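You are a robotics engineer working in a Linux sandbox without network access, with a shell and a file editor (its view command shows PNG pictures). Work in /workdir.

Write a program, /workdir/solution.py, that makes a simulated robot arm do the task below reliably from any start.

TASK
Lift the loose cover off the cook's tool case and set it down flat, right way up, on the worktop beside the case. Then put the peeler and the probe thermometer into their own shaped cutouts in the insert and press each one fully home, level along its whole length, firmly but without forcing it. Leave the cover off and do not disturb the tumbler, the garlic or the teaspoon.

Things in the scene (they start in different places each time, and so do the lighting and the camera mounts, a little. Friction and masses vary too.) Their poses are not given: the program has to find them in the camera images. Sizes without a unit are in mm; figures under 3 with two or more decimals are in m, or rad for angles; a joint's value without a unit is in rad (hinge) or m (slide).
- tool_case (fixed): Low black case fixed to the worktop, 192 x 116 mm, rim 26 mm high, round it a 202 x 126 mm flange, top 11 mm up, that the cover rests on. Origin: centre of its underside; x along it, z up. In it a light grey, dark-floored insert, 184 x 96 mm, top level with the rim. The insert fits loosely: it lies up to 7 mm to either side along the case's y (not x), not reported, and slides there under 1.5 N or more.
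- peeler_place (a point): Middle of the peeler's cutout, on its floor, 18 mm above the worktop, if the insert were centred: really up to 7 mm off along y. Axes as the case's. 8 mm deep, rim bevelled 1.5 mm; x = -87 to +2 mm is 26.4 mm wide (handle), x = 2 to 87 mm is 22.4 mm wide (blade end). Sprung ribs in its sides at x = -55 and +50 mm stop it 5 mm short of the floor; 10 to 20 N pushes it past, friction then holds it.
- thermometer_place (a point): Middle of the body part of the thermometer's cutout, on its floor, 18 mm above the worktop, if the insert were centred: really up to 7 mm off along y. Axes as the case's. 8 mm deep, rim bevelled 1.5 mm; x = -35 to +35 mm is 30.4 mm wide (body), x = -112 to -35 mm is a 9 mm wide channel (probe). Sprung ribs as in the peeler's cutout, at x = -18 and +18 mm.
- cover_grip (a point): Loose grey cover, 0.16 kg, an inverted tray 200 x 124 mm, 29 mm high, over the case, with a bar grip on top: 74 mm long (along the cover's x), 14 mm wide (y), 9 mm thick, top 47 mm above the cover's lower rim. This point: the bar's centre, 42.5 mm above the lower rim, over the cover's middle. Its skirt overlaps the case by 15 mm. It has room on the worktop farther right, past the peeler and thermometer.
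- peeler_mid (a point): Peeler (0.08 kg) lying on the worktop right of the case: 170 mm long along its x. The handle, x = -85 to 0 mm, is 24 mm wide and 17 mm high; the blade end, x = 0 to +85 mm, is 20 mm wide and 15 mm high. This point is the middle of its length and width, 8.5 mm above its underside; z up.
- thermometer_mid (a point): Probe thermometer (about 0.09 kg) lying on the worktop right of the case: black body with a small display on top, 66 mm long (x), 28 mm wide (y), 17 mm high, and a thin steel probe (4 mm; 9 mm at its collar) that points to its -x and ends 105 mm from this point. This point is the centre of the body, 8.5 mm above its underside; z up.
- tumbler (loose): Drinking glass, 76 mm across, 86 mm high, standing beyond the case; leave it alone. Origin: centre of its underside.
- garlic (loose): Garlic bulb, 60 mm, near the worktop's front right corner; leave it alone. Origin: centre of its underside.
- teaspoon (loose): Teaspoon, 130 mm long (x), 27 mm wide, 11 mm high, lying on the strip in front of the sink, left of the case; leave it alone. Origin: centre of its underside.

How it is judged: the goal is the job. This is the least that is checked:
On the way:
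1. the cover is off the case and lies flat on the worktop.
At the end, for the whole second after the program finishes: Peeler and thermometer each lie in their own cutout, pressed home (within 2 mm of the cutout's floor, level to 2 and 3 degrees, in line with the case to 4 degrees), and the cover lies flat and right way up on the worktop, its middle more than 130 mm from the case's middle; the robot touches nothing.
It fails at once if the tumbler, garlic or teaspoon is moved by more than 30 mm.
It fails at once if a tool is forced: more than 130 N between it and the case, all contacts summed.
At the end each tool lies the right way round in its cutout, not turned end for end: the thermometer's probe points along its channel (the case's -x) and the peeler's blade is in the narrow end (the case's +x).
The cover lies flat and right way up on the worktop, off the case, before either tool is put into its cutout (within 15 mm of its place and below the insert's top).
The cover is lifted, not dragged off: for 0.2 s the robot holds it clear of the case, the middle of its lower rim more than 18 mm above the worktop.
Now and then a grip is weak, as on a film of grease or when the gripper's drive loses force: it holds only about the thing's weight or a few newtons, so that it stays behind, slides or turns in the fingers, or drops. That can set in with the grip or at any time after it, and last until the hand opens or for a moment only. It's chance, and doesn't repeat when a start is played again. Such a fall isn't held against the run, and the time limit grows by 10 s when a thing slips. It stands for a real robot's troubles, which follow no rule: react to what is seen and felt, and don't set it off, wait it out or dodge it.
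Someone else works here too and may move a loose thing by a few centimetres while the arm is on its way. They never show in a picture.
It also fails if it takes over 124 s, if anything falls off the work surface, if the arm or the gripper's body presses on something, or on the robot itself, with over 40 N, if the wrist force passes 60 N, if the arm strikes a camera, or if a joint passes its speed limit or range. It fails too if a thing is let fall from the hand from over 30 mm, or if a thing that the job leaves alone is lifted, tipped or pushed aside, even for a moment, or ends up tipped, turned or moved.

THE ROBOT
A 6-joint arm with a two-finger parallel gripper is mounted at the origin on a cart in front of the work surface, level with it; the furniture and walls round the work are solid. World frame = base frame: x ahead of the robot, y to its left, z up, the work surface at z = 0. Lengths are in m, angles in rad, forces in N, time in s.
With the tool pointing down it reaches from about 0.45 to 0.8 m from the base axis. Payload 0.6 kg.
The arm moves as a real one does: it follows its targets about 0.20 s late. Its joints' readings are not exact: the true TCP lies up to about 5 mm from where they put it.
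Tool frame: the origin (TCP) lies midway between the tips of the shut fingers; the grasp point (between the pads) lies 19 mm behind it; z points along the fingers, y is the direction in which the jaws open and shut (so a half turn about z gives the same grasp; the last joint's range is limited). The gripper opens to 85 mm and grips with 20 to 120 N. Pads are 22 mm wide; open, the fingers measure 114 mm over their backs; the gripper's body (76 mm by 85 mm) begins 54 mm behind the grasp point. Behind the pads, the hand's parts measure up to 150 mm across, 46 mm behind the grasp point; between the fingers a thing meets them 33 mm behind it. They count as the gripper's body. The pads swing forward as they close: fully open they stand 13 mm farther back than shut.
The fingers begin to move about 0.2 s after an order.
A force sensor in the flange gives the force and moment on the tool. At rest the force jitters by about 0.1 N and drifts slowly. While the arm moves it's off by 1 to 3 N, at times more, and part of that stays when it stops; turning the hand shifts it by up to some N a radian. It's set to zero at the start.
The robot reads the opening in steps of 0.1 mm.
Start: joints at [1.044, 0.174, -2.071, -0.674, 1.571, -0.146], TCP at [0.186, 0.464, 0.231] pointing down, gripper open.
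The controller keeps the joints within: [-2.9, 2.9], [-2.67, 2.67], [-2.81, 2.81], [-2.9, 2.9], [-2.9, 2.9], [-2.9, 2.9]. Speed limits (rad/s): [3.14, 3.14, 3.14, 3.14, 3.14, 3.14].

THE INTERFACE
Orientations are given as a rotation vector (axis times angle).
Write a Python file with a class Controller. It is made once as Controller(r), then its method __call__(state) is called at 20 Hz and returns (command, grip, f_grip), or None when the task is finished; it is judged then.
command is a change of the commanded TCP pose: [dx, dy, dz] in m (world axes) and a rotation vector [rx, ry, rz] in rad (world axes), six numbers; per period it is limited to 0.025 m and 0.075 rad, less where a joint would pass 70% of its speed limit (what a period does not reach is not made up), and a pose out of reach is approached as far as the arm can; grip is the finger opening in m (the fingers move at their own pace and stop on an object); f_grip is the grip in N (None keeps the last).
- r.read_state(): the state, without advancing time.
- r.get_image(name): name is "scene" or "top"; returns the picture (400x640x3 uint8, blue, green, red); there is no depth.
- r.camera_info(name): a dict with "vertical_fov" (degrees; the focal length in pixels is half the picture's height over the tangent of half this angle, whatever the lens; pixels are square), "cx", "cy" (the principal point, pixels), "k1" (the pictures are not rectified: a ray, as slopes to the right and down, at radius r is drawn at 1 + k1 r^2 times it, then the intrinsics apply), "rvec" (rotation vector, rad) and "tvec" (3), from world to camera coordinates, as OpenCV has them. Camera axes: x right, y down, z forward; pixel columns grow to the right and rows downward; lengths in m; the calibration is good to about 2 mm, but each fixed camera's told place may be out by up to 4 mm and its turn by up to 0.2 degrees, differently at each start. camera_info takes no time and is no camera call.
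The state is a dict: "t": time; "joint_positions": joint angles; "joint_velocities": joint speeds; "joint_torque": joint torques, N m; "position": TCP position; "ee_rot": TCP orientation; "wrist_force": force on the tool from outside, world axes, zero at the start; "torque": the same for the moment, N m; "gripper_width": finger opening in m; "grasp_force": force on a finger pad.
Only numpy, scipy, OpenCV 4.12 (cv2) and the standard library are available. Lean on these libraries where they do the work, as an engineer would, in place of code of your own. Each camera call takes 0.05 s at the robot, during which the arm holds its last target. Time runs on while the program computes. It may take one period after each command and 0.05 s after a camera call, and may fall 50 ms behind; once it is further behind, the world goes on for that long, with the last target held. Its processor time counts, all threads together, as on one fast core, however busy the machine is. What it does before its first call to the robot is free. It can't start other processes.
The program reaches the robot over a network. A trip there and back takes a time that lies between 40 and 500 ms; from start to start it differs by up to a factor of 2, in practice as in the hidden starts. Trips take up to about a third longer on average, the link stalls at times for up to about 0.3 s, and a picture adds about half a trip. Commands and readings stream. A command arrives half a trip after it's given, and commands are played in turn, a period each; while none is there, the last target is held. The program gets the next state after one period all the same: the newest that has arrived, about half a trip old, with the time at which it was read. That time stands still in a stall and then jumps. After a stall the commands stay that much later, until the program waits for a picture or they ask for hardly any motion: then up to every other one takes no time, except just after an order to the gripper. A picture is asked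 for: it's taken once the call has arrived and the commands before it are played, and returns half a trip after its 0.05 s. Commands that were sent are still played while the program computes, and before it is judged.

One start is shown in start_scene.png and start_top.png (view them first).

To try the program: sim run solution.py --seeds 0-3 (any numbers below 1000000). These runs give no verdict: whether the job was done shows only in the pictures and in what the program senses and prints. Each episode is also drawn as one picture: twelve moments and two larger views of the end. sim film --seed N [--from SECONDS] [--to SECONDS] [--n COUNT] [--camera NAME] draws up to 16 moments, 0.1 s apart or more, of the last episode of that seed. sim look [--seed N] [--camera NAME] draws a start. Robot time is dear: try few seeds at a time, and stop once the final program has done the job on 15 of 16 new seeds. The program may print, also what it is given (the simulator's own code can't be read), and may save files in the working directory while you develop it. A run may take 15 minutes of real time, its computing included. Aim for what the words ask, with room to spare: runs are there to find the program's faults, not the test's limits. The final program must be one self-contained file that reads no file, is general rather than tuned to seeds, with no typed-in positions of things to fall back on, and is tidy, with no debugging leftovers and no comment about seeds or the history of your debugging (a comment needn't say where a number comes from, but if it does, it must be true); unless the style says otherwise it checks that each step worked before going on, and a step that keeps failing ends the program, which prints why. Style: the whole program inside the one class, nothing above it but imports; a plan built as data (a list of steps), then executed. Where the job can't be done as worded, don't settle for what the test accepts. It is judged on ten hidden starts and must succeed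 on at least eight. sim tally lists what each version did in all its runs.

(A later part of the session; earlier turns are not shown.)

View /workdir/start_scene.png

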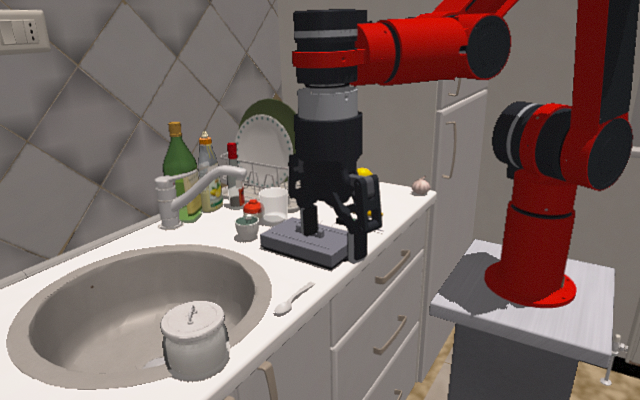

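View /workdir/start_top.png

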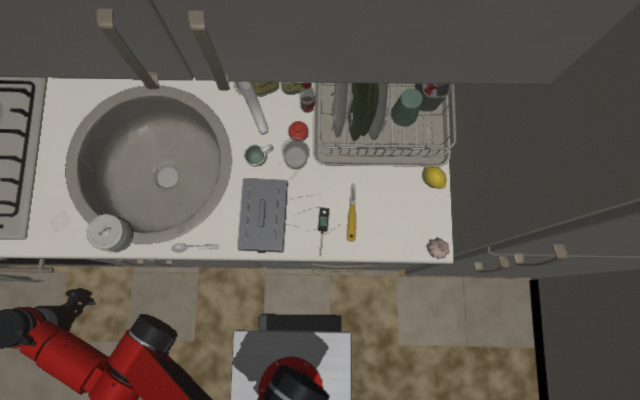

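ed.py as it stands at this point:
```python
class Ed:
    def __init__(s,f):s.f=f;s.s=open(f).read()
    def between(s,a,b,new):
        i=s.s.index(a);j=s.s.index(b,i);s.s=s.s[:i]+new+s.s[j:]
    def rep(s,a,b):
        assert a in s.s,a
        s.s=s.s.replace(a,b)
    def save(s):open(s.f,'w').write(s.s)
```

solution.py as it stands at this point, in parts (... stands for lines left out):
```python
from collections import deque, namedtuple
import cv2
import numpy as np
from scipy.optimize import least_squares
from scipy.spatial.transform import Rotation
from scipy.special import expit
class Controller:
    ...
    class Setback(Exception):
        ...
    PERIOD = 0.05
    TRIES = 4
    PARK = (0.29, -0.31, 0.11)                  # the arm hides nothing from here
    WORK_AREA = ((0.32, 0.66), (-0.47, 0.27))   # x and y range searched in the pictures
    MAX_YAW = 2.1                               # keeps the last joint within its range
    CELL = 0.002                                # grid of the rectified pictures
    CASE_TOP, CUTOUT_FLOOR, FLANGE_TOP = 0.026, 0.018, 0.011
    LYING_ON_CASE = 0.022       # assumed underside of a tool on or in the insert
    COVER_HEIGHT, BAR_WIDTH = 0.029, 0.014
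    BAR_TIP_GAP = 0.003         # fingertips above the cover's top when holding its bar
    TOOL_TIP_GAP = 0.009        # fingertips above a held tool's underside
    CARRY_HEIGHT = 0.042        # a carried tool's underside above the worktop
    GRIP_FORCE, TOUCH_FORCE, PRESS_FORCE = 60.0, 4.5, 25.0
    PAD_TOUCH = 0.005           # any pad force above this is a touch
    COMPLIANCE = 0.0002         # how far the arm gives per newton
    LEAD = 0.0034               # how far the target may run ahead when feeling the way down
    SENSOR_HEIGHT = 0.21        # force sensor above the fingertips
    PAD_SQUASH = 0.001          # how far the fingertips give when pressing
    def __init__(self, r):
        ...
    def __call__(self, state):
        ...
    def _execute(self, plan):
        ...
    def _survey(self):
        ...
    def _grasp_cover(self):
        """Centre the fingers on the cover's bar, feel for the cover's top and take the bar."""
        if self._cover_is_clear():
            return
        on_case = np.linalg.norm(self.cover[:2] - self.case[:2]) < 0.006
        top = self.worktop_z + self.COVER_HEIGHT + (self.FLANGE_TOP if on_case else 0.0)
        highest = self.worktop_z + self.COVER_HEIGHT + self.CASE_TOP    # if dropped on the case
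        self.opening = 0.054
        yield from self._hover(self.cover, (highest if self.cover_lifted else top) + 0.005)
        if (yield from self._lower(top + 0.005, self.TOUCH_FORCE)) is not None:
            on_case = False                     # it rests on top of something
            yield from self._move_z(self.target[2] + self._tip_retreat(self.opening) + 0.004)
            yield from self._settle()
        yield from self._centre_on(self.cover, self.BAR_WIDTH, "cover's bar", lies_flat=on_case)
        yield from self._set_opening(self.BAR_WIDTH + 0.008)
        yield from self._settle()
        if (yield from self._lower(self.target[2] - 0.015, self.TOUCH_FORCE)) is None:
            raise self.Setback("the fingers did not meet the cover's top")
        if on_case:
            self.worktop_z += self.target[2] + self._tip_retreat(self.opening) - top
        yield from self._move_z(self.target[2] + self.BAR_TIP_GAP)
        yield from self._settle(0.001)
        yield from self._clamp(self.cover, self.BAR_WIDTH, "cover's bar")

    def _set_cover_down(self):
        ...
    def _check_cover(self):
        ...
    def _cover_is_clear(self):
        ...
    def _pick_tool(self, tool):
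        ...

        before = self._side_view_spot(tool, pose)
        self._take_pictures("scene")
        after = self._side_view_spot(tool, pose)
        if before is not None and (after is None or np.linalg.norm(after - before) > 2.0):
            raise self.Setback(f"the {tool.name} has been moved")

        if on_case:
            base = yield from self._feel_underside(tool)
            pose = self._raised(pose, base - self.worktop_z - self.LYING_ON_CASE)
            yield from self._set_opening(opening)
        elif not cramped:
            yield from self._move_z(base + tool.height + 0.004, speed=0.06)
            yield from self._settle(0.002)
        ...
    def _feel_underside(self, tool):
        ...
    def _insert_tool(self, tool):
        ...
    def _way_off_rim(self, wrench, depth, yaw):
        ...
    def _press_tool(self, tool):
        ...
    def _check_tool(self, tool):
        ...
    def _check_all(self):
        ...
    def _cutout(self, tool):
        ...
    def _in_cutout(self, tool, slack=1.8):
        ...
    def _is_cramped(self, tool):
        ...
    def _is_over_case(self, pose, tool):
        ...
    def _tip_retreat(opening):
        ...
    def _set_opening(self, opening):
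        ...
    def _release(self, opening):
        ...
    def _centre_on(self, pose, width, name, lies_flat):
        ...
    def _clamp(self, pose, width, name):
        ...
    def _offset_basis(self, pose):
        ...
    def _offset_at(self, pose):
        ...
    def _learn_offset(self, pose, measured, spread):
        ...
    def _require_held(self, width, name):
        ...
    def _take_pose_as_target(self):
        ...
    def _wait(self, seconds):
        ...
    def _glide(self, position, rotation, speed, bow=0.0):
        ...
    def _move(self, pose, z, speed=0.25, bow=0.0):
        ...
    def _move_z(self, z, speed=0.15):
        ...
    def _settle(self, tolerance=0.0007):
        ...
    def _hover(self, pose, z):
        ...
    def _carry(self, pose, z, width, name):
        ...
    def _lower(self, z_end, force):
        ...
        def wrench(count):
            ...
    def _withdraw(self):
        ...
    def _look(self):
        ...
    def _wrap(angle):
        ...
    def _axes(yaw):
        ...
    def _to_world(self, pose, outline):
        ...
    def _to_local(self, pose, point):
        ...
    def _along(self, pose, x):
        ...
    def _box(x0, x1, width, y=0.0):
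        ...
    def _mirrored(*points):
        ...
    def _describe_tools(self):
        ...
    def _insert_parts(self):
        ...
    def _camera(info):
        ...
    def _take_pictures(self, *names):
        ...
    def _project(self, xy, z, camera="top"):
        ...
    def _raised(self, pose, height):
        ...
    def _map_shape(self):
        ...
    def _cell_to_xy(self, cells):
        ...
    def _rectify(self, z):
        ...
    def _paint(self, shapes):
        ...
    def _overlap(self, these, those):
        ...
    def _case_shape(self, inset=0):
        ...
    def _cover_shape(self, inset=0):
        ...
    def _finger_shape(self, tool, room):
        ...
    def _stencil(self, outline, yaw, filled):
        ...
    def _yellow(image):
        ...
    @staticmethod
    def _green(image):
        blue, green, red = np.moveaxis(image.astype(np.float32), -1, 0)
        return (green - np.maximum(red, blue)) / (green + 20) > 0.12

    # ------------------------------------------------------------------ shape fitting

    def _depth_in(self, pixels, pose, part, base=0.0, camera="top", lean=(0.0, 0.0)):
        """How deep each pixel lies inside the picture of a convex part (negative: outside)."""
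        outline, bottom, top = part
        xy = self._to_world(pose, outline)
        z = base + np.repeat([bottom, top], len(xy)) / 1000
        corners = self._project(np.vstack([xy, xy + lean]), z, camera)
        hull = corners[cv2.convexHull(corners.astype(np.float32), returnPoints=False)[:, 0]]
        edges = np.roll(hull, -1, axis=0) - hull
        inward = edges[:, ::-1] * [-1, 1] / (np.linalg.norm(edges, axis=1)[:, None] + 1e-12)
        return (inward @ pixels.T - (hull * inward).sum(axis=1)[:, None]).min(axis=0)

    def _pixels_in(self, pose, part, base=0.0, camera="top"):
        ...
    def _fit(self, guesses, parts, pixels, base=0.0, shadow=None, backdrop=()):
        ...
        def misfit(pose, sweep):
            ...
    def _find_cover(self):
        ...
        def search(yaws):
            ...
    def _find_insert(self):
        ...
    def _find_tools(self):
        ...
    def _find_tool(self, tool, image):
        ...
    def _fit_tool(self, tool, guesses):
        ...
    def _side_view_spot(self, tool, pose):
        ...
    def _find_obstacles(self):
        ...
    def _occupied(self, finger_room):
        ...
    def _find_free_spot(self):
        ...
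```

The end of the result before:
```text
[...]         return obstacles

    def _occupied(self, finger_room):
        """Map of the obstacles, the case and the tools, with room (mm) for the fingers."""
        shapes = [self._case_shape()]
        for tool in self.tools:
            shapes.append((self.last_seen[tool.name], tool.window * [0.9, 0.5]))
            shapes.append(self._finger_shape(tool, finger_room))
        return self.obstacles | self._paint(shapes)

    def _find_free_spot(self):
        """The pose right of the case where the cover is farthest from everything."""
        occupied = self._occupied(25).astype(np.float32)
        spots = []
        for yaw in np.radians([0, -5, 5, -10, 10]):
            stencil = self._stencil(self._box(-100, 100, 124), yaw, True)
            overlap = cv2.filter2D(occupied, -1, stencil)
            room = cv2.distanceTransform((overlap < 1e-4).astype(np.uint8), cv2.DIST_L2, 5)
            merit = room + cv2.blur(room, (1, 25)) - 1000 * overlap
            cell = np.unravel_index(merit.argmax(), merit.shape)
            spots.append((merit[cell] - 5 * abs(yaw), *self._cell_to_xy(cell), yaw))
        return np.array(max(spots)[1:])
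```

```bash
cd /workdir; python3 - <<'E'
from ed import Ed
e=Ed('solution.py');rep=e.rep
rep('''        if on_case:
            self.worktop_z +=''','''        if on_case and not self.cover_lifted:
            self.worktop_z +=''')
rep('base=0.0, camera="top", lean=(0.0, 0.0))','base=0.0, lean=(0.0, 0.0))')
rep("np.vstack([xy, xy + lean]), z, camera)","np.vstack([xy, xy + lean]), z)")
e.save()
E
sed -n 296,615p solution.py
```

```bash
cd /workdir; sleep 2; sim run solution.py --seeds 100-107
```

```text
            raise self.Setback(f"the {tool.name} is not seen in its cutout")

    def _check_all(self):
        yield from self._settle(0.002)
        for tool in self.tools:
            if not self._in_cutout(tool):
                raise self.Setback(f"the {tool.name} is no longer in its cutout")
        if not self._cover_is_clear():
            raise self.Setback("the cover no longer lies clear")

    def _cutout(self, tool):
        return np.append(self._to_world(self.insert, tool.cutout), self.insert[2])

    def _in_cutout(self, tool, slack=1.8):
        if tool.name not in self.seen:
            return False
        pose, cutout = self.seen[tool.name], self._cutout(tool)
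        error = np.append(self._to_local(cutout, pose[:2]), self._wrap(pose[2] - cutout[2]))
        return (np.abs(error) < slack * np.array([0.0035, 0.002, 0.05])).all()

    def _is_cramped(self, tool):
        """True if the case, the cover or the other tool is close to where the fingers go."""
        others = [(self.seen[other.name], other.parts[0][0]) for other in self.tools
                  if other is not tool and other.name in self.seen]
        return self._overlap([self._finger_shape(tool, 28)],
                             others + [self._case_shape(), self._cover_shape()])

    def _is_over_case(self, pose, tool):
        return self._overlap([(pose, tool.parts[0][0])], [self._case_shape(inset=5)])

    # ------------------------------------------------------------------ the gripper

    @staticmethod
    def _tip_retreat(opening):
        """How far the fingertips stand behind the TCP; they swing on an arc."""
        radius = 0.076
        return radius - np.sqrt(radius ** 2 - (opening / 2) ** 2)

    def _set_opening(self, opening):
        self.opening = opening
        for _ in range(40):
            if abs(self.state["gripper_width"] - opening) < 0.002:
                return
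            yield np.zeros(6)

    def _release(self, opening):
        self.pinching, self.held_x = False, None
        yield from self._set_opening(opening)

    def _centre_on(self, pose, width, name, lies_flat):
        """Close slowly; the opening at first touch tells how far off centre the thing is."""
        axis = np.array([np.cos(pose[2]), np.sin(pose[2]), 0.0])
        across = np.array([-axis[1], axis[0]])
        hand = self.state["position"][:2]
        free = deque(self.recent, maxlen=6)
        touching = []
        self.pinching = True
        for _ in range(70):
            if self.state["grasp_force"] > self.PAD_TOUCH or touching:
                touching.append(self.state)
                if len(touching) == 5:
                    break
            else:
                free.append(self.state)
                self.opening = max(self.opening - 0.001, width - 0.006)
            yield np.zeros(6)
        if not touching:
            raise self.Setback(f"the fingers closed without meeting the {name}")

        # The finger that touches first twists the wrist about the thing's long axis.
        last_free, first_touch = free[-1]["gripper_width"], touching[0]["gripper_width"]
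        one_sided = [s for s in touching if s["gripper_width"] > width] or touching[:1]
        twist = (np.mean([s["torque"] for s in one_sided], axis=0)
                 - np.mean([s["torque"] for s in free], axis=0)) @ axis
        miss = np.sign(twist) * max((last_free + first_touch) / 2 - width, 0.0) / 2
        spread = np.hypot(0.001 if lies_flat else 0.004, (last_free - first_touch) / 4)
        if not self._learn_offset(pose, (hand - pose[:2]) @ across + miss, spread):
            raise self.Setback(f"the {name} is not where it was seen")
        yield from self._glide(self.target + np.append(miss * across, 0.0), self.target_rot, 0.05)

    def _clamp(self, pose, width, name):
        self.opening = 0.0
        for _ in range(30):
            if self.state["grasp_force"] > 0.7 * self.GRIP_FORCE:
                break
            yield np.zeros(6)
        if not -0.0032 < self.state["gripper_width"] - width < 0.002:
            raise self.Setback(f"the fingers did not close squarely on the {name}")
        self.held_x = self._to_local(pose, self.target[:2] - self._offset_at(pose))[0]

    def _offset_basis(self, pose):
        return np.array([[1.0, 0.0, 0.0], [0.0, 1.0, pose[1] - self.case[1]]])

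    def _offset_at(self, pose):
        return self._offset_basis(pose) @ self.offset

    def _learn_offset(self, pose, measured, spread):
        """Kalman update from the offset felt across the pose; False if that is implausible."""
        row = self._axes(pose[2])[1] @ self._offset_basis(pose)
        error = measured - row @ self.offset
        variance = row @ self.offset_cov @ row + spread ** 2
        if abs(error) > 0.003 + 3 * np.sqrt(variance):
            return False
        gain = self.offset_cov @ row / variance
        self.offset = self.offset + gain * error
        self.offset_cov = self.offset_cov - np.outer(gain, gain) * variance
        return True

    def _require_held(self, width, name):
        if self.state["gripper_width"] < width / 2:
            raise self.Setback(f"the {name} slipped out of the fingers")

    # ------------------------------------------------------------------ the arm

    def _take_pose_as_target(self):
        self.target = np.array(self.state["position"])
        self.target_rot = Rotation.from_rotvec(self.state["ee_rot"])

    def _wait(self, seconds):
        for _ in range(round(seconds / self.PERIOD)):
            yield np.zeros(6)

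    def _glide(self, position, rotation, speed, bow=0.0):
        """Move at a mean speed, easing in and out, on a line bowed toward -x by this much."""
        shift = position - self.target
        turn = (rotation * self.target_rot.inv()).as_rotvec()
        distance = np.linalg.norm(shift)
        seconds = max(distance / speed, np.sqrt(6 * distance / 1.2), np.linalg.norm(turn) / 0.7)
        u = np.linspace(0.0, 1.0, int(seconds / self.PERIOD) + 2)
        done = u * u * (3 - 2 * u)
        for share, bowing in zip(np.diff(done), np.diff(4 * done * (1 - done))):
            step = share * shift - [bowing * bow, 0.0, 0.0]
            self.target = self.target + step
            self.target_rot = Rotation.from_rotvec(share * turn) * self.target_rot
            yield np.append(step, share * turn)

    def _move(self, pose, z, speed=0.25, bow=0.0):
        """Move to a seen pose, pointing down, with the jaws across its x axis."""
        rotation = Rotation.from_euler("xz", [np.pi, pose[2]])
        position = np.append(pose[:2] + self._offset_at(pose), z)
        yield from self._glide(position, rotation, speed, bow)

    def _move_z(self, z, speed=0.15):
        yield from self._glide(np.append(self.target[:2], z), self.target_rot, speed)

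    def _settle(self, tolerance=0.0007):
        """Wait for the arm to catch up. False if it comes to rest somewhere else."""
        for period in range(50):
            if np.linalg.norm(self.state["position"] - self.target) < tolerance:
                return True
            if period > 18 and np.ptp([s["position"] for s in self.recent], axis=0).max() < 1e-4:
                break
            yield np.zeros(6)
        return False

    def _hover(self, pose, z):
        """Travel high, then come down to z over the pose."""
        yield from self._move(pose, self.PARK[2])
        yield from self._move(pose, z, speed=0.12)
        if not (yield from self._settle(0.001)):
            self._take_pose_as_target()
            yield from self._move(pose, z, speed=0.05)
            yield from self._settle(0.001)

    def _carry(self, pose, z, width, name):
        """Carry a held thing, swerving away from the tumbler's side; stop if it is lost."""
        bow = 0.07 * abs(pose[1] - self.target[1])
        for command in self._move(pose, z, speed=0.17, bow=bow):
            yield command
            self._require_held(width, name)

    def _lower(self, z_end, force):
        """Creep down until the push reaches the force, ease off and return the wrench felt.

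        Returns None if z_end is reached first. The target never runs far ahead of the arm,
        so late readings cannot cause a hard push. Under load the arm gives as much outward
        as upward, so the target is drawn inward too; that keeps the push vertical.
        """
        def wrench(count):
            states = list(self.recent)[-count:]
            return np.mean([np.append(s["wrist_force"], s["torque"]) for s in states], axis=0)

        tare = wrench(4)
        xy = self.target[:2]
        inward = -xy / np.linalg.norm(xy)
        dwell = 0 if force == self.TOUCH_FORCE else 5
        lowest, stalled, give = np.inf, 0, 0.0
        while True:
            z, felt = self.state["position"][2], wrench(2) - tare
            if z < z_end + 0.0006:
                felt = None
                break
            lowest, stalled = (z, 0) if z < lowest - 0.0003 else (lowest, stalled + 1)
            if felt[2] > force and stalled >= dwell or felt[2] > force + 10 or stalled > 60:
                break
            if felt[2] < 3.0:
                give = 0.0
                goal = np.append(xy, max(z - self.LEAD, z_end))
            else:
                give = max(give, self.COMPLIANCE * min(felt[2] + 12.0, self.PRESS_FORCE))
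                if stalled > 8 and felt[2] < force:
                    give = min(give + 0.00012, 0.009)
                slid = max((xy - self.state["position"][:2]) @ inward, 0.0)
                goal = np.append(xy + max(give - slid, 0.0) * inward, z - give)
            step = goal - self.target
            step /= max(np.linalg.norm(step) / 0.0008, 1.0)
            self.target = self.target + step
            yield np.append(step, np.zeros(3))
        rest = np.append(xy, z_end if felt is None else z)
        yield from self._glide(rest, self.target_rot, 0.05)
        return felt

    def _withdraw(self):
        """Let go of anything touched and rise to travel height."""
        if self.pinching:
            yield from self._release(min(self.state["gripper_width"] + 0.012, 0.085))
        if self.target[2] < self.PARK[2]:
            yield from self._move_z(self.PARK[2])

    def _look(self):
        """Park the arm and find everything afresh."""
        if self.obstacles is None:
            return
        yield from self._withdraw()
        yield from self._move(np.append(self.PARK[:2], 0.0), self.PARK[2])
        yield from self._wait(0.15)
        self._take_pictures("scene", "top")
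        self.cover = self._find_cover()
        self._find_tools()
        if not self._overlap([self._cover_shape()], [self._case_shape()]):
            self.insert = self._find_insert()
            self._find_tools()                  # again, now that their backdrop is known

    # ------------------------------------------------------------------ geometry

    @staticmethod
    def _wrap(angle):
        return (angle + np.pi) % (2 * np.pi) - np.pi

    @staticmethod
    def _axes(yaw):
        return np.array([[np.cos(yaw), np.sin(yaw)], [-np.sin(yaw), np.cos(yaw)]])

    def _to_world(self, pose, outline):
        return pose[:2] + np.asarray(outline) / 1000 @ self._axes(pose[2])

    def _to_local(self, pose, point):
        return self._axes(pose[2]) @ (point - pose[:2])

    def _along(self, pose, x):
        return pose + np.append(x * self._axes(pose[2])[0], 0.0)

    @staticmethod
    def _box(x0, x1, width, y=0.0):
        return np.array([(x, y + side * width / 2) for x in (x0, x1) for side in (-1, 1)])

    @staticmethod
    def _mirrored(*points):
        return np.array([(x, side * y) for x, y in points for side in (-1, 1)], float)

    def _describe_tools(self):
        """The two tools.

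        presses: (x, height there) over each pair of ribs. cutout: its place in the insert, mm.
        patch: the coloured part's x, its range of length, and how many directions to try.
        window: the area looked at. parts: (outline, bottom, top) in mm, the body first.
        """
        box, mirrored = self._box, self._mirrored
        handle = mirrored((-83.3, 7), (-78, 11), (-43, 11.4), (-8, 9.7), (19.4, 6))
        blade = mirrored((20, 6), (74, 7), (83.5, 2))
        parts = [(handle, 5, 13), (blade, 6, 10),
                 (box(32, 74, 4), 9, 9), (box(-74.8, -66.8, 6), 16, 16)]
        for outline, _, _ in parts:             # what is seen of it lies a little askew
            outline[:, 1] -= 0.8 + 0.013 * outline[:, 0]
        peeler = self.Tool(
            "peeler", width=0.024, height=0.017, grip_x=-0.016,
            presses=((-0.055, 0.017), (0.050, 0.015)), cutout=(0.0, 25.5),
            colour=self._yellow, patch=(-0.036, (0.07, 0.13), 2),
            window=box(-97, 97, 46), parts=parts)
        button = mirrored((15.5, 2), (18.5, 5), (22.5, 5), (25.5, 2))
        thermometer = self.Tool(
            "thermometer", width=0.028, height=0.017, grip_x=-0.003,
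            presses=((-0.018, 0.017), (0.018, 0.017)), cutout=(38.0, -26.7),
            colour=self._green, patch=(-0.0055, (0.012, 0.036), 36), window=box(-115, 45, 50),
            parts=[(box(-31.8, 31.8, 25.2), 0, 16), (box(-105, -41, 4), 7, 10),
                   (box(-41, -33, 8), 5, 12), (box(-18.9, 7.9, 20), 17, 17), (button, 17, 17)])
        return [peeler, thermometer]

    def _insert_parts(self):
        (_, py), (tx, ty) = (tool.cutout for tool in self.tools)
        box = self._box
        return [(box(-91.7, 91.7, 95.7), 26, 26),
                (box(-87, 87, 22.4, py), 22, 22), (box(-87, 2, 26.4, py), 22, 22),
                (box(tx - 112, tx, 9, ty), 22, 22), (box(tx - 35, tx + 35, 30.4, ty), 22, 22)]

    # ------------------------------------------------------------------ pictures and maps

    @staticmethod
    def _camera(info):
        focal = 200 / np.tan(np.radians(info["vertical_fov"]) / 2)
        matrix = np.array([[focal, 0, info["cx"]], [0, focal, info["cy"]], [0, 0, 1]])
        return (np.asarray(info["rvec"], float), np.asarray(info["tvec"], float), matrix,
                np.array([info["k1"], 0.0, 0.0, 0.0]))

    def _take_pictures(self, *names):
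        for name in names:
            self.pictures[name] = self.robot.get_image(name)

    def _project(self, xy, z, camera="top"):
        points = np.column_stack([xy, np.broadcast_to(z, len(xy))])
        return cv2.projectPoints(points, *self.cameras[camera])[0].reshape(-1, 2)

    def _raised(self, pose, height):
        """The true pose of a thing that is this much higher than was assumed in finding it."""
        rvec, tvec = self.cameras["top"][:2]
        eye = -Rotation.from_rotvec(rvec).inv().apply(tvec)
        return pose + np.append((eye[:2] - pose[:2]) * height / eye[2], 0.0)

    def _map_shape(self):
        return tuple(round((high - low) / self.CELL) for low, high in self.WORK_AREA)
```

```text
seed 100: ran (74.56 s, 1.48 s of it while the program computed)
  peaks (forces smoothed over 0.04 s; joint_speed as a share of its limit): {'wrist_N': 36.04, 'joint_speed': 0.32}
  printed:
    Done: the cover is off and both tools are home.
seed 101: ran (85.6 s, 1.47 s of it while the program computed)
  peaks (forces smoothed over 0.04 s; joint_speed as a share of its limit): {'wrist_N': 32.27, 'joint_speed': 0.28}
  printed:
    Done: the cover is off and both tools are home.
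seed 102: ran (83.91 s, 1.55 s of it while the program computed)
  peaks (forces smoothed over 0.04 s; joint_speed as a share of its limit): {'wrist_N': 32.42, 'joint_speed': 0.3}; upsets: ['peeler was moved 26 mm at 9.6 s']
  printed:
    Done: the cover is off and both tools are home.
seed 103: ran (80.38 s, 1.39 s of it while the program computed)
  peaks (forces smoothed over 0.04 s; joint_speed as a share of its limit): {'wrist_N': 35.41, 'joint_speed': 0.27}; upsets: ['peeler was moved 18 mm at 2.5 s']
  printed:
    Done: the cover is off and both tools are home.
seed 104: ran (80.79 s, 1.47 s of it while the program computed)
  peaks (forces smoothed over 0.04 s; joint_speed as a share of its limit): {'wrist_N': 30.55, 'joint_speed': 0.32}
  printed:
    Done: the cover is off and both tools are home.
seed 105: ran (80.86 s, 1.51 s of it while the program computed)
  peaks (forces smoothed over 0.04 s; joint_speed as a share of its limit): {'wrist_N': 35.31, 'joint_speed': 0.28}; upsets: ['peeler was moved 29 mm at 13.4 s']
  printed:
    Done: the cover is off and both tools are home.
seed 106: ran (83.96 s, 1.58 s of it while the program computed)
  peaks (forces smoothed over 0.04 s; joint_speed as a share of its limit): {'wrist_N': 32.36, 'joint_speed': 0.28}
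  printed:
    Done: the cover is off and both tools are home.
seed 107: ran (89.97 s, 1.44 s of it while the program computed)
  peaks (forces smoothed over 0.04 s; joint_speed as a share of its limit): {'wrist_N': 33.56, 'joint_speed': 0.31}
  printed:
    Done: the cover is off and both tools are home.
seed 100 drawn, picture: /workdir/pics/film_51_100.png
seed 101 drawn, picture: /workdir/pics/film_51_101.png
seed 102 drawn, picture: /workdir/pics/film_51_102.png
seed 103 drawn, picture: /workdir/pics/film_51_103.png
seed 104 drawn, picture: /workdir/pics/film_51_104.png
seed 105 drawn, picture: /workdir/pics/film_51_105.png
seed 106 drawn, picture: /workdir/pics/film_51_106.png
seed 107 drawn, picture: /workdir/pics/film_51_107.png
8 run
```

```bash
cd /workdir; sim run solution.py --seeds 108-115 | grep -v drawn; python3 - <<'E'
import cv2,glob,numpy as np
T=[]
for s in range(100,116):
    f=sorted(glob.glob(f'pics/film_*_{s}.png'))[-1];im=cv2.imread(f);H=im.shape[0]
    a=cv2.resize(im[H-325:H-135,130:490],None,fx=1.4,fy=1.4,interpolation=cv2.INTER_CUBIC);cv2.putText(a,str(s),(4,20),0,.7,(0,0,255),2);T.append(a)
cv2.imwrite('o.png',np.vstack([np.hstack(T[k:k+4]) for k in range(0,16,4)]))
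T=[]
for s in range(100,116):
    f=sorted(glob.glob(f'pics/film_*_{s}.png'))[-1];im=cv2.imread(f);H=im.shape[0]
    a=cv2.resize(im[H-290:H-130,780:1030],None,fx=2,fy=2,interpolation=cv2.INTER_CUBIC);cv2.putText(a,str(s),(4,20),0,.7,(0,0,255),2);T.append(a)
cv2.imwrite('o2.png',np.vstack([np.hstack(T[k:k+4]) for k in range(0,16,4)]))
E
```

View /workdir/o.png

View /workdir/o2.png

```text
seed 108: ran (116.46 s, 2.13 s of it while the program computed)
  peaks (forces smoothed over 0.04 s; joint_speed as a share of its limit): {'wrist_N': 40.07, 'joint_speed': 0.31}; upsets: ['peeler was moved 27 mm at 2.8 s']
  printed:
    12.8 s: try 1 to take the cover off failed: the cover slipped out of the fingers
    80.7 s: try 1 to put the thermometer away failed: the thermometer slipped out of the fingers
    Done: the cover is off and both tools are home.
seed 109: ran (93.86 s, 1.49 s of it while the program computed)
  peaks (forces smoothed over 0.04 s; joint_speed as a share of its limit): {'wrist_N': 33.28, 'joint_speed': 0.29}
  printed:
    Done: the cover is off and both tools are home.
seed 110: ran (98.5 s, 1.62 s of it while the program computed)
  peaks (forces smoothed over 0.04 s; joint_speed as a share of its limit): {'wrist_N': 36.75, 'joint_speed': 0.35}
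  printed:
    Done: the cover is off and both tools are home.
seed 111: ran (83.99 s, 1.58 s of it while the program computed)
  peaks (forces smoothed over 0.04 s; joint_speed as a share of its limit): {'wrist_N': 39.6, 'joint_speed': 0.3}
  printed:
    Done: the cover is off and both tools are home.
seed 112: ran (86.04 s, 1.66 s of it while the program computed)
  peaks (forces smoothed over 0.04 s; joint_speed as a share of its limit): {'wrist_N': 33.99, 'joint_speed': 0.33}
  printed:
    Done: the cover is off and both tools are home.
seed 113: ran (81.23 s, 1.48 s of it while the program computed)
  peaks (forces smoothed over 0.04 s; joint_speed as a share of its limit): {'wrist_N': 35.43, 'joint_speed': 0.29}
  printed:
    Done: the cover is off and both tools are home.
seed 114: ran (82.7 s, 1.51 s of it while the program computed)
  peaks (forces smoothed over 0.04 s; joint_speed as a share of its limit): {'wrist_N': 34.5, 'joint_speed': 0.29}
  printed:
    Done: the cover is off and both tools are home.
seed 115: ran (92.47 s, 1.49 s of it while the program computed)
  peaks (forces smoothed over 0.04 s; joint_speed as a share of its limit): {'wrist_N': 35.57, 'joint_speed': 0.29}
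  printed:
    Done: the cover is off and both tools are home.
8 run
```

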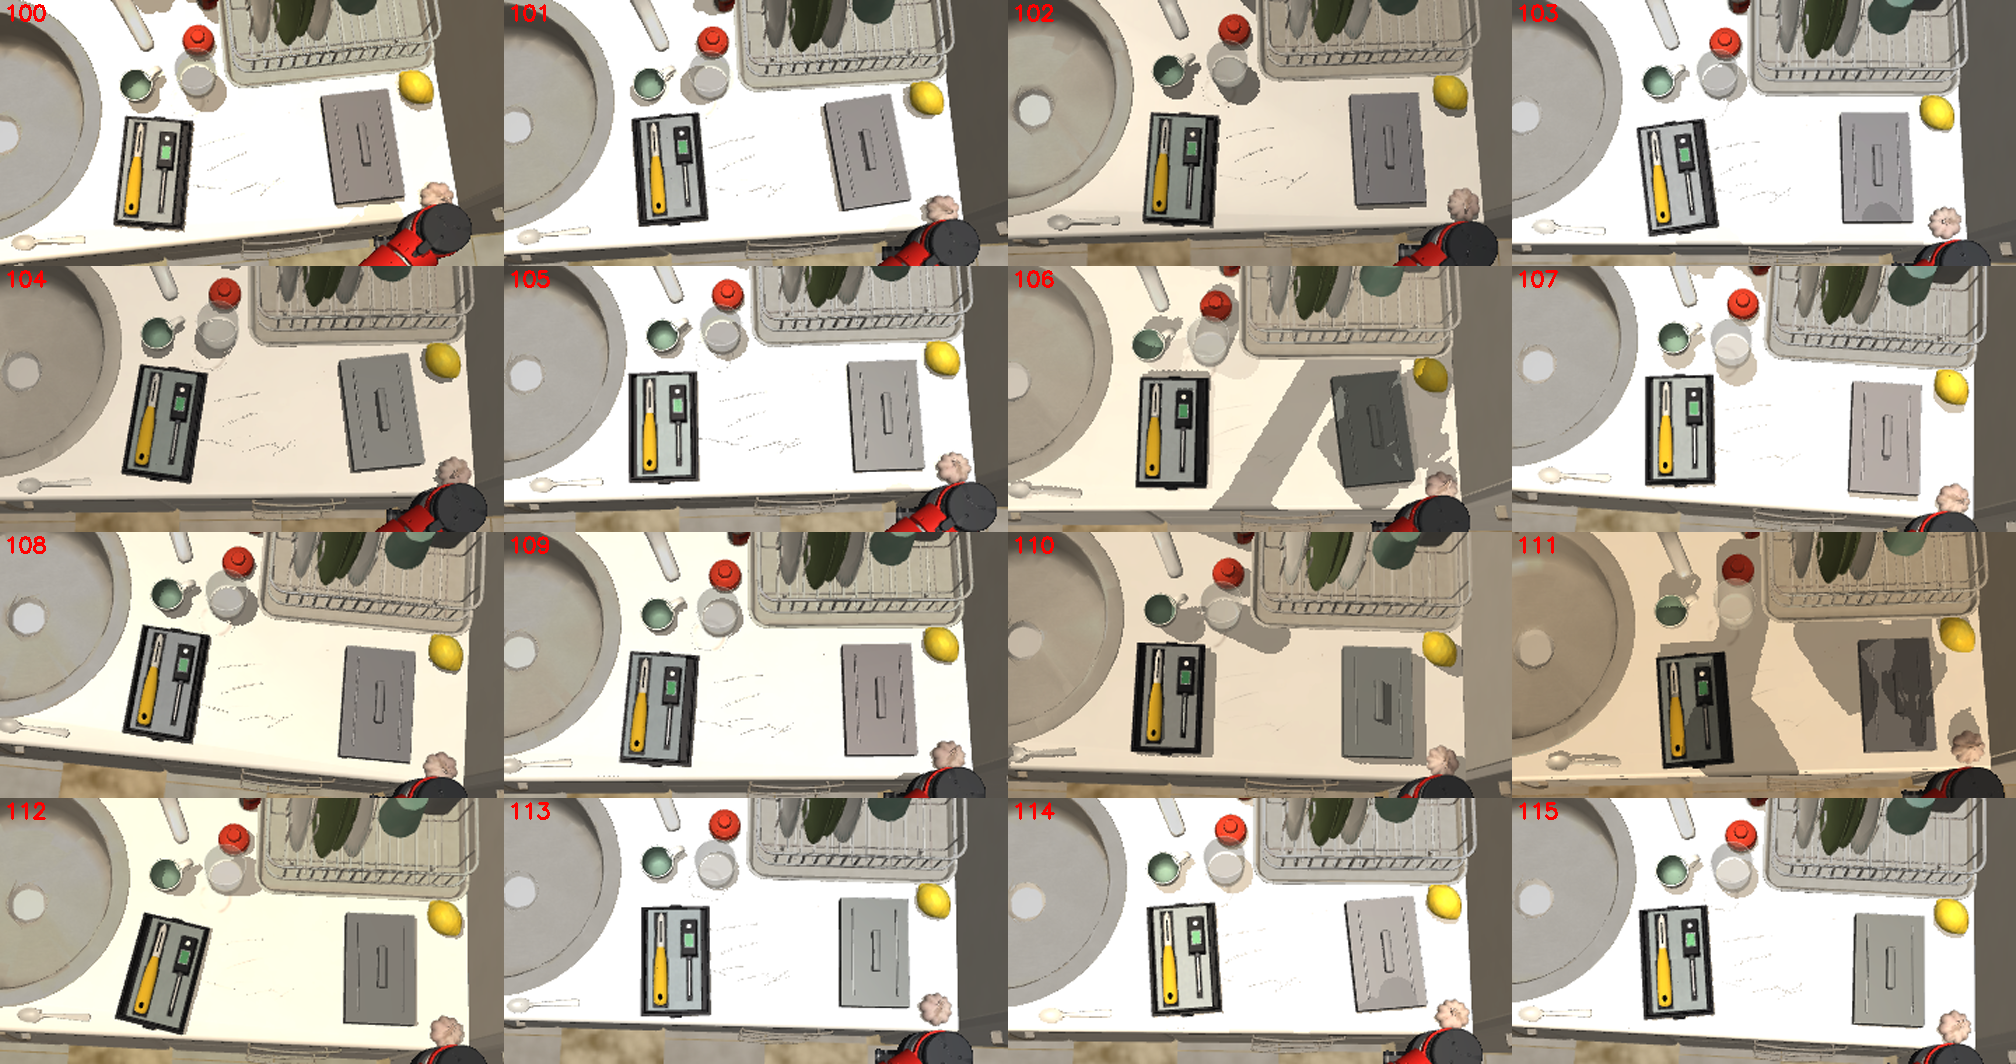

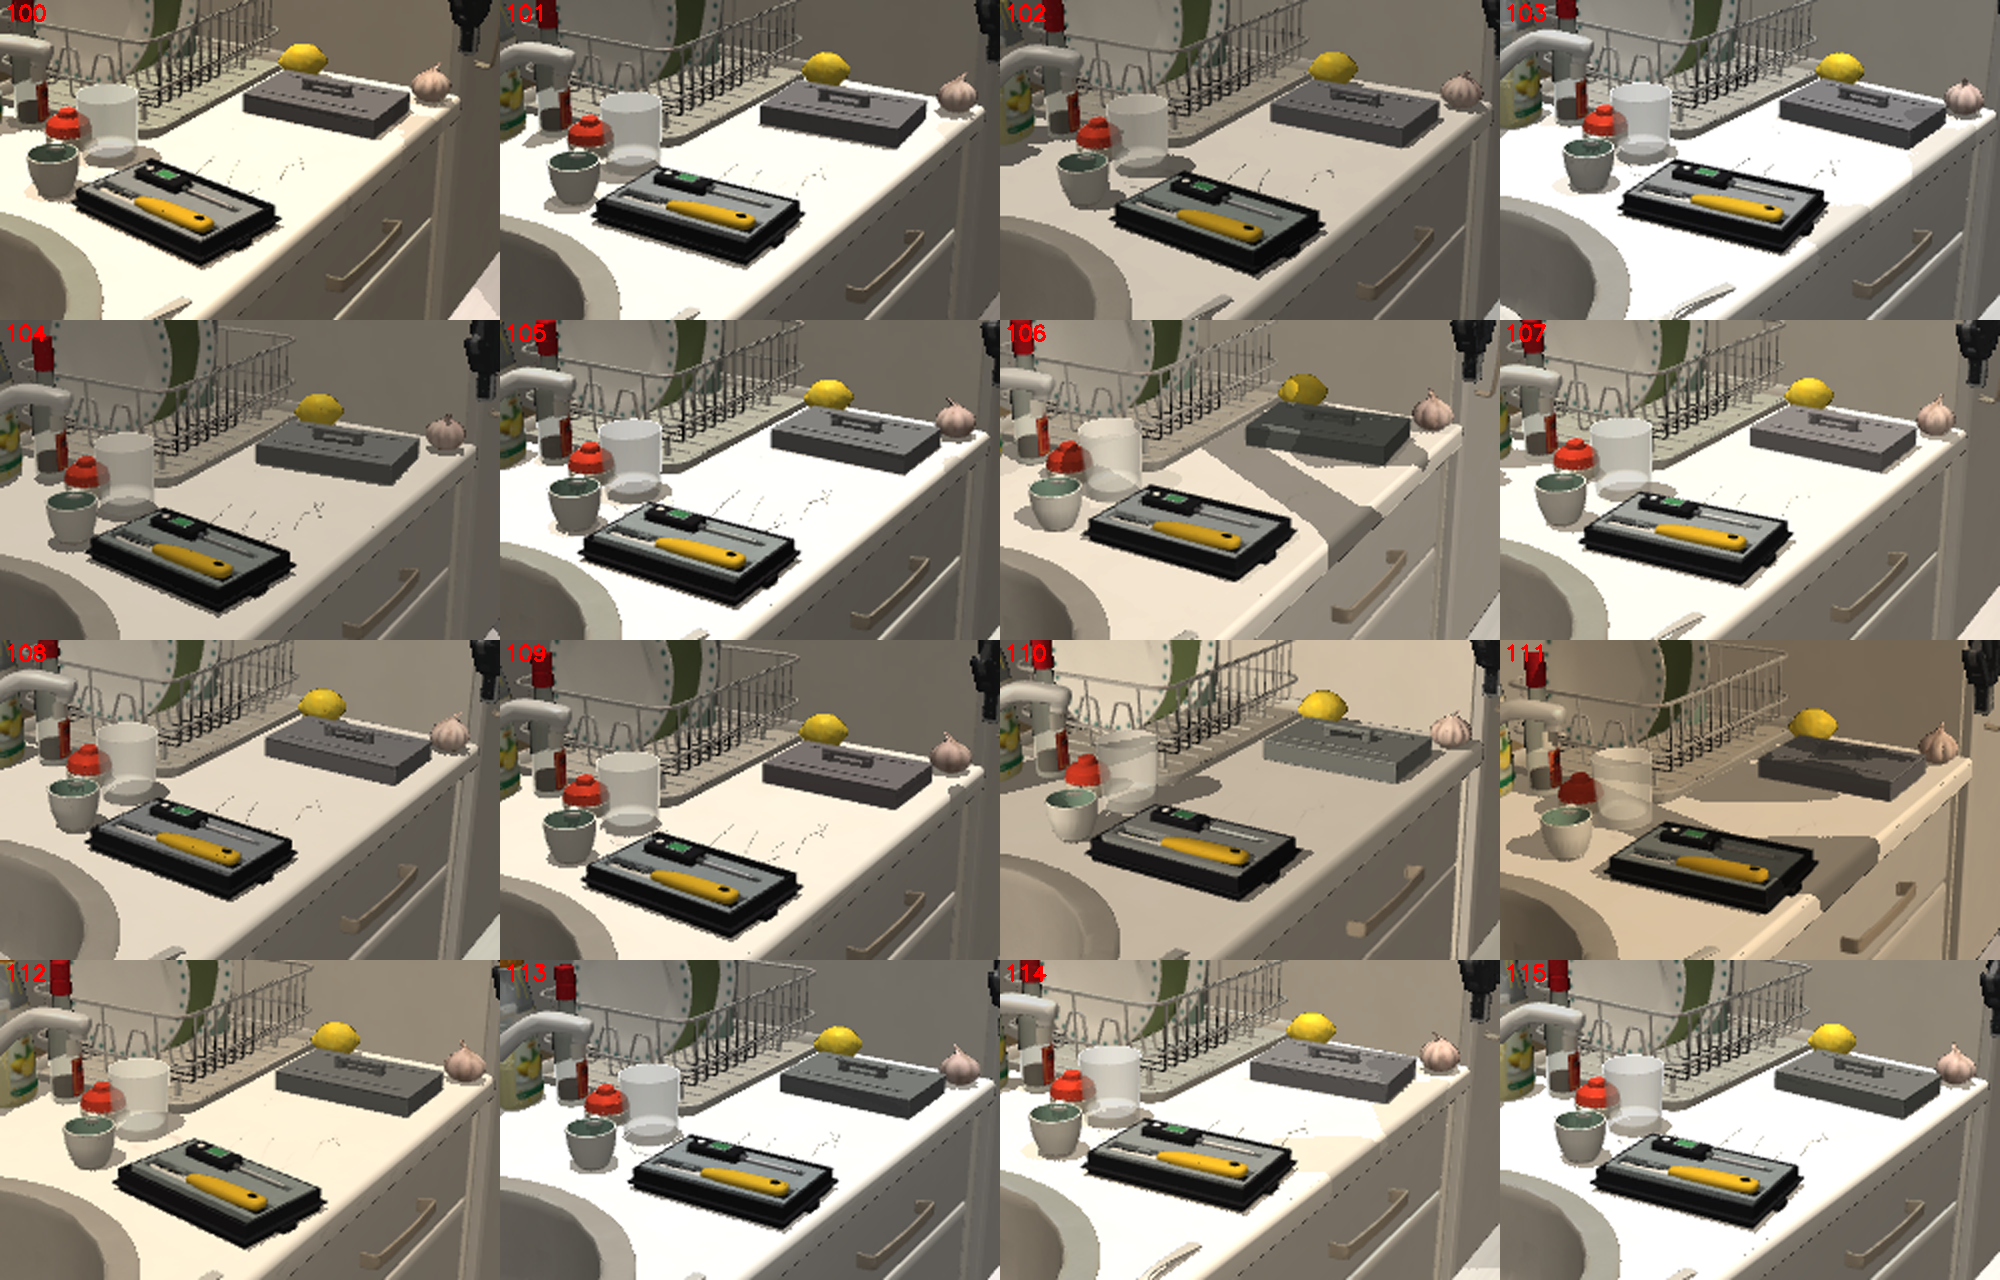

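```bash
cd /workdir; sim tally | tail -15; sha256sum solution.py; md5sum solution.py; grep -n -i -E "seed|debug|open\(" solution.py; wc -l solution.py
```

```text
version 1, probe.py: 6 runs, on seeds 0-5; peak wrist force 0 N, highest fall 0 mm, largest shift of a thing to be left alone 0 mm
version 2, probe.py: 12 runs, on seeds 0-11; peak wrist force 0 N, highest fall 0 mm, largest shift of a thing to be left alone 0 mm
version 3, ex1.py: 1 runs, on seeds 0; peak wrist force 14 N, highest fall 0 mm, largest shift of a thing to be left alone 0 mm
version 4, dev.py: 2 runs, on seeds 0-1; peak wrist force 46 N, highest fall 0 mm, largest shift of a thing to be left alone 0 mm
version 5, dev.py: 4 runs, on seeds 0-3; peak wrist force 43 N, highest fall 0 mm, largest shift of a thing to be left alone 0 mm
version 6, dev.py: 4 runs, on seeds 4-7; peak wrist force 37 N, highest fall 0 mm, largest shift of a thing to be left alone 0 mm
version 7, dev.py: 8 runs, on seeds 8-15; peak wrist force 40 N, highest fall 12 mm, largest shift of a thing to be left alone 0 mm
version 8, devi.py: 6 runs, on seeds 3,5-6,10,12,14; peak wrist force 41 N, highest fall 17 mm, largest shift of a thing to be left alone 0 mm
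version 9, solution.py as it stands: 16 runs, on seeds 100-115; peak wrist force 40 N, highest fall 0 mm, largest shift of a thing to be left alone 0 mm
5a0ece29504134cc6acfd60b4e52e2b37c16cf8c80d30e68461aea51e32c0dec  solution.py
e98985bd1ad92ed960c1fca66b4f15d5  solution.py
879 solution.py
```

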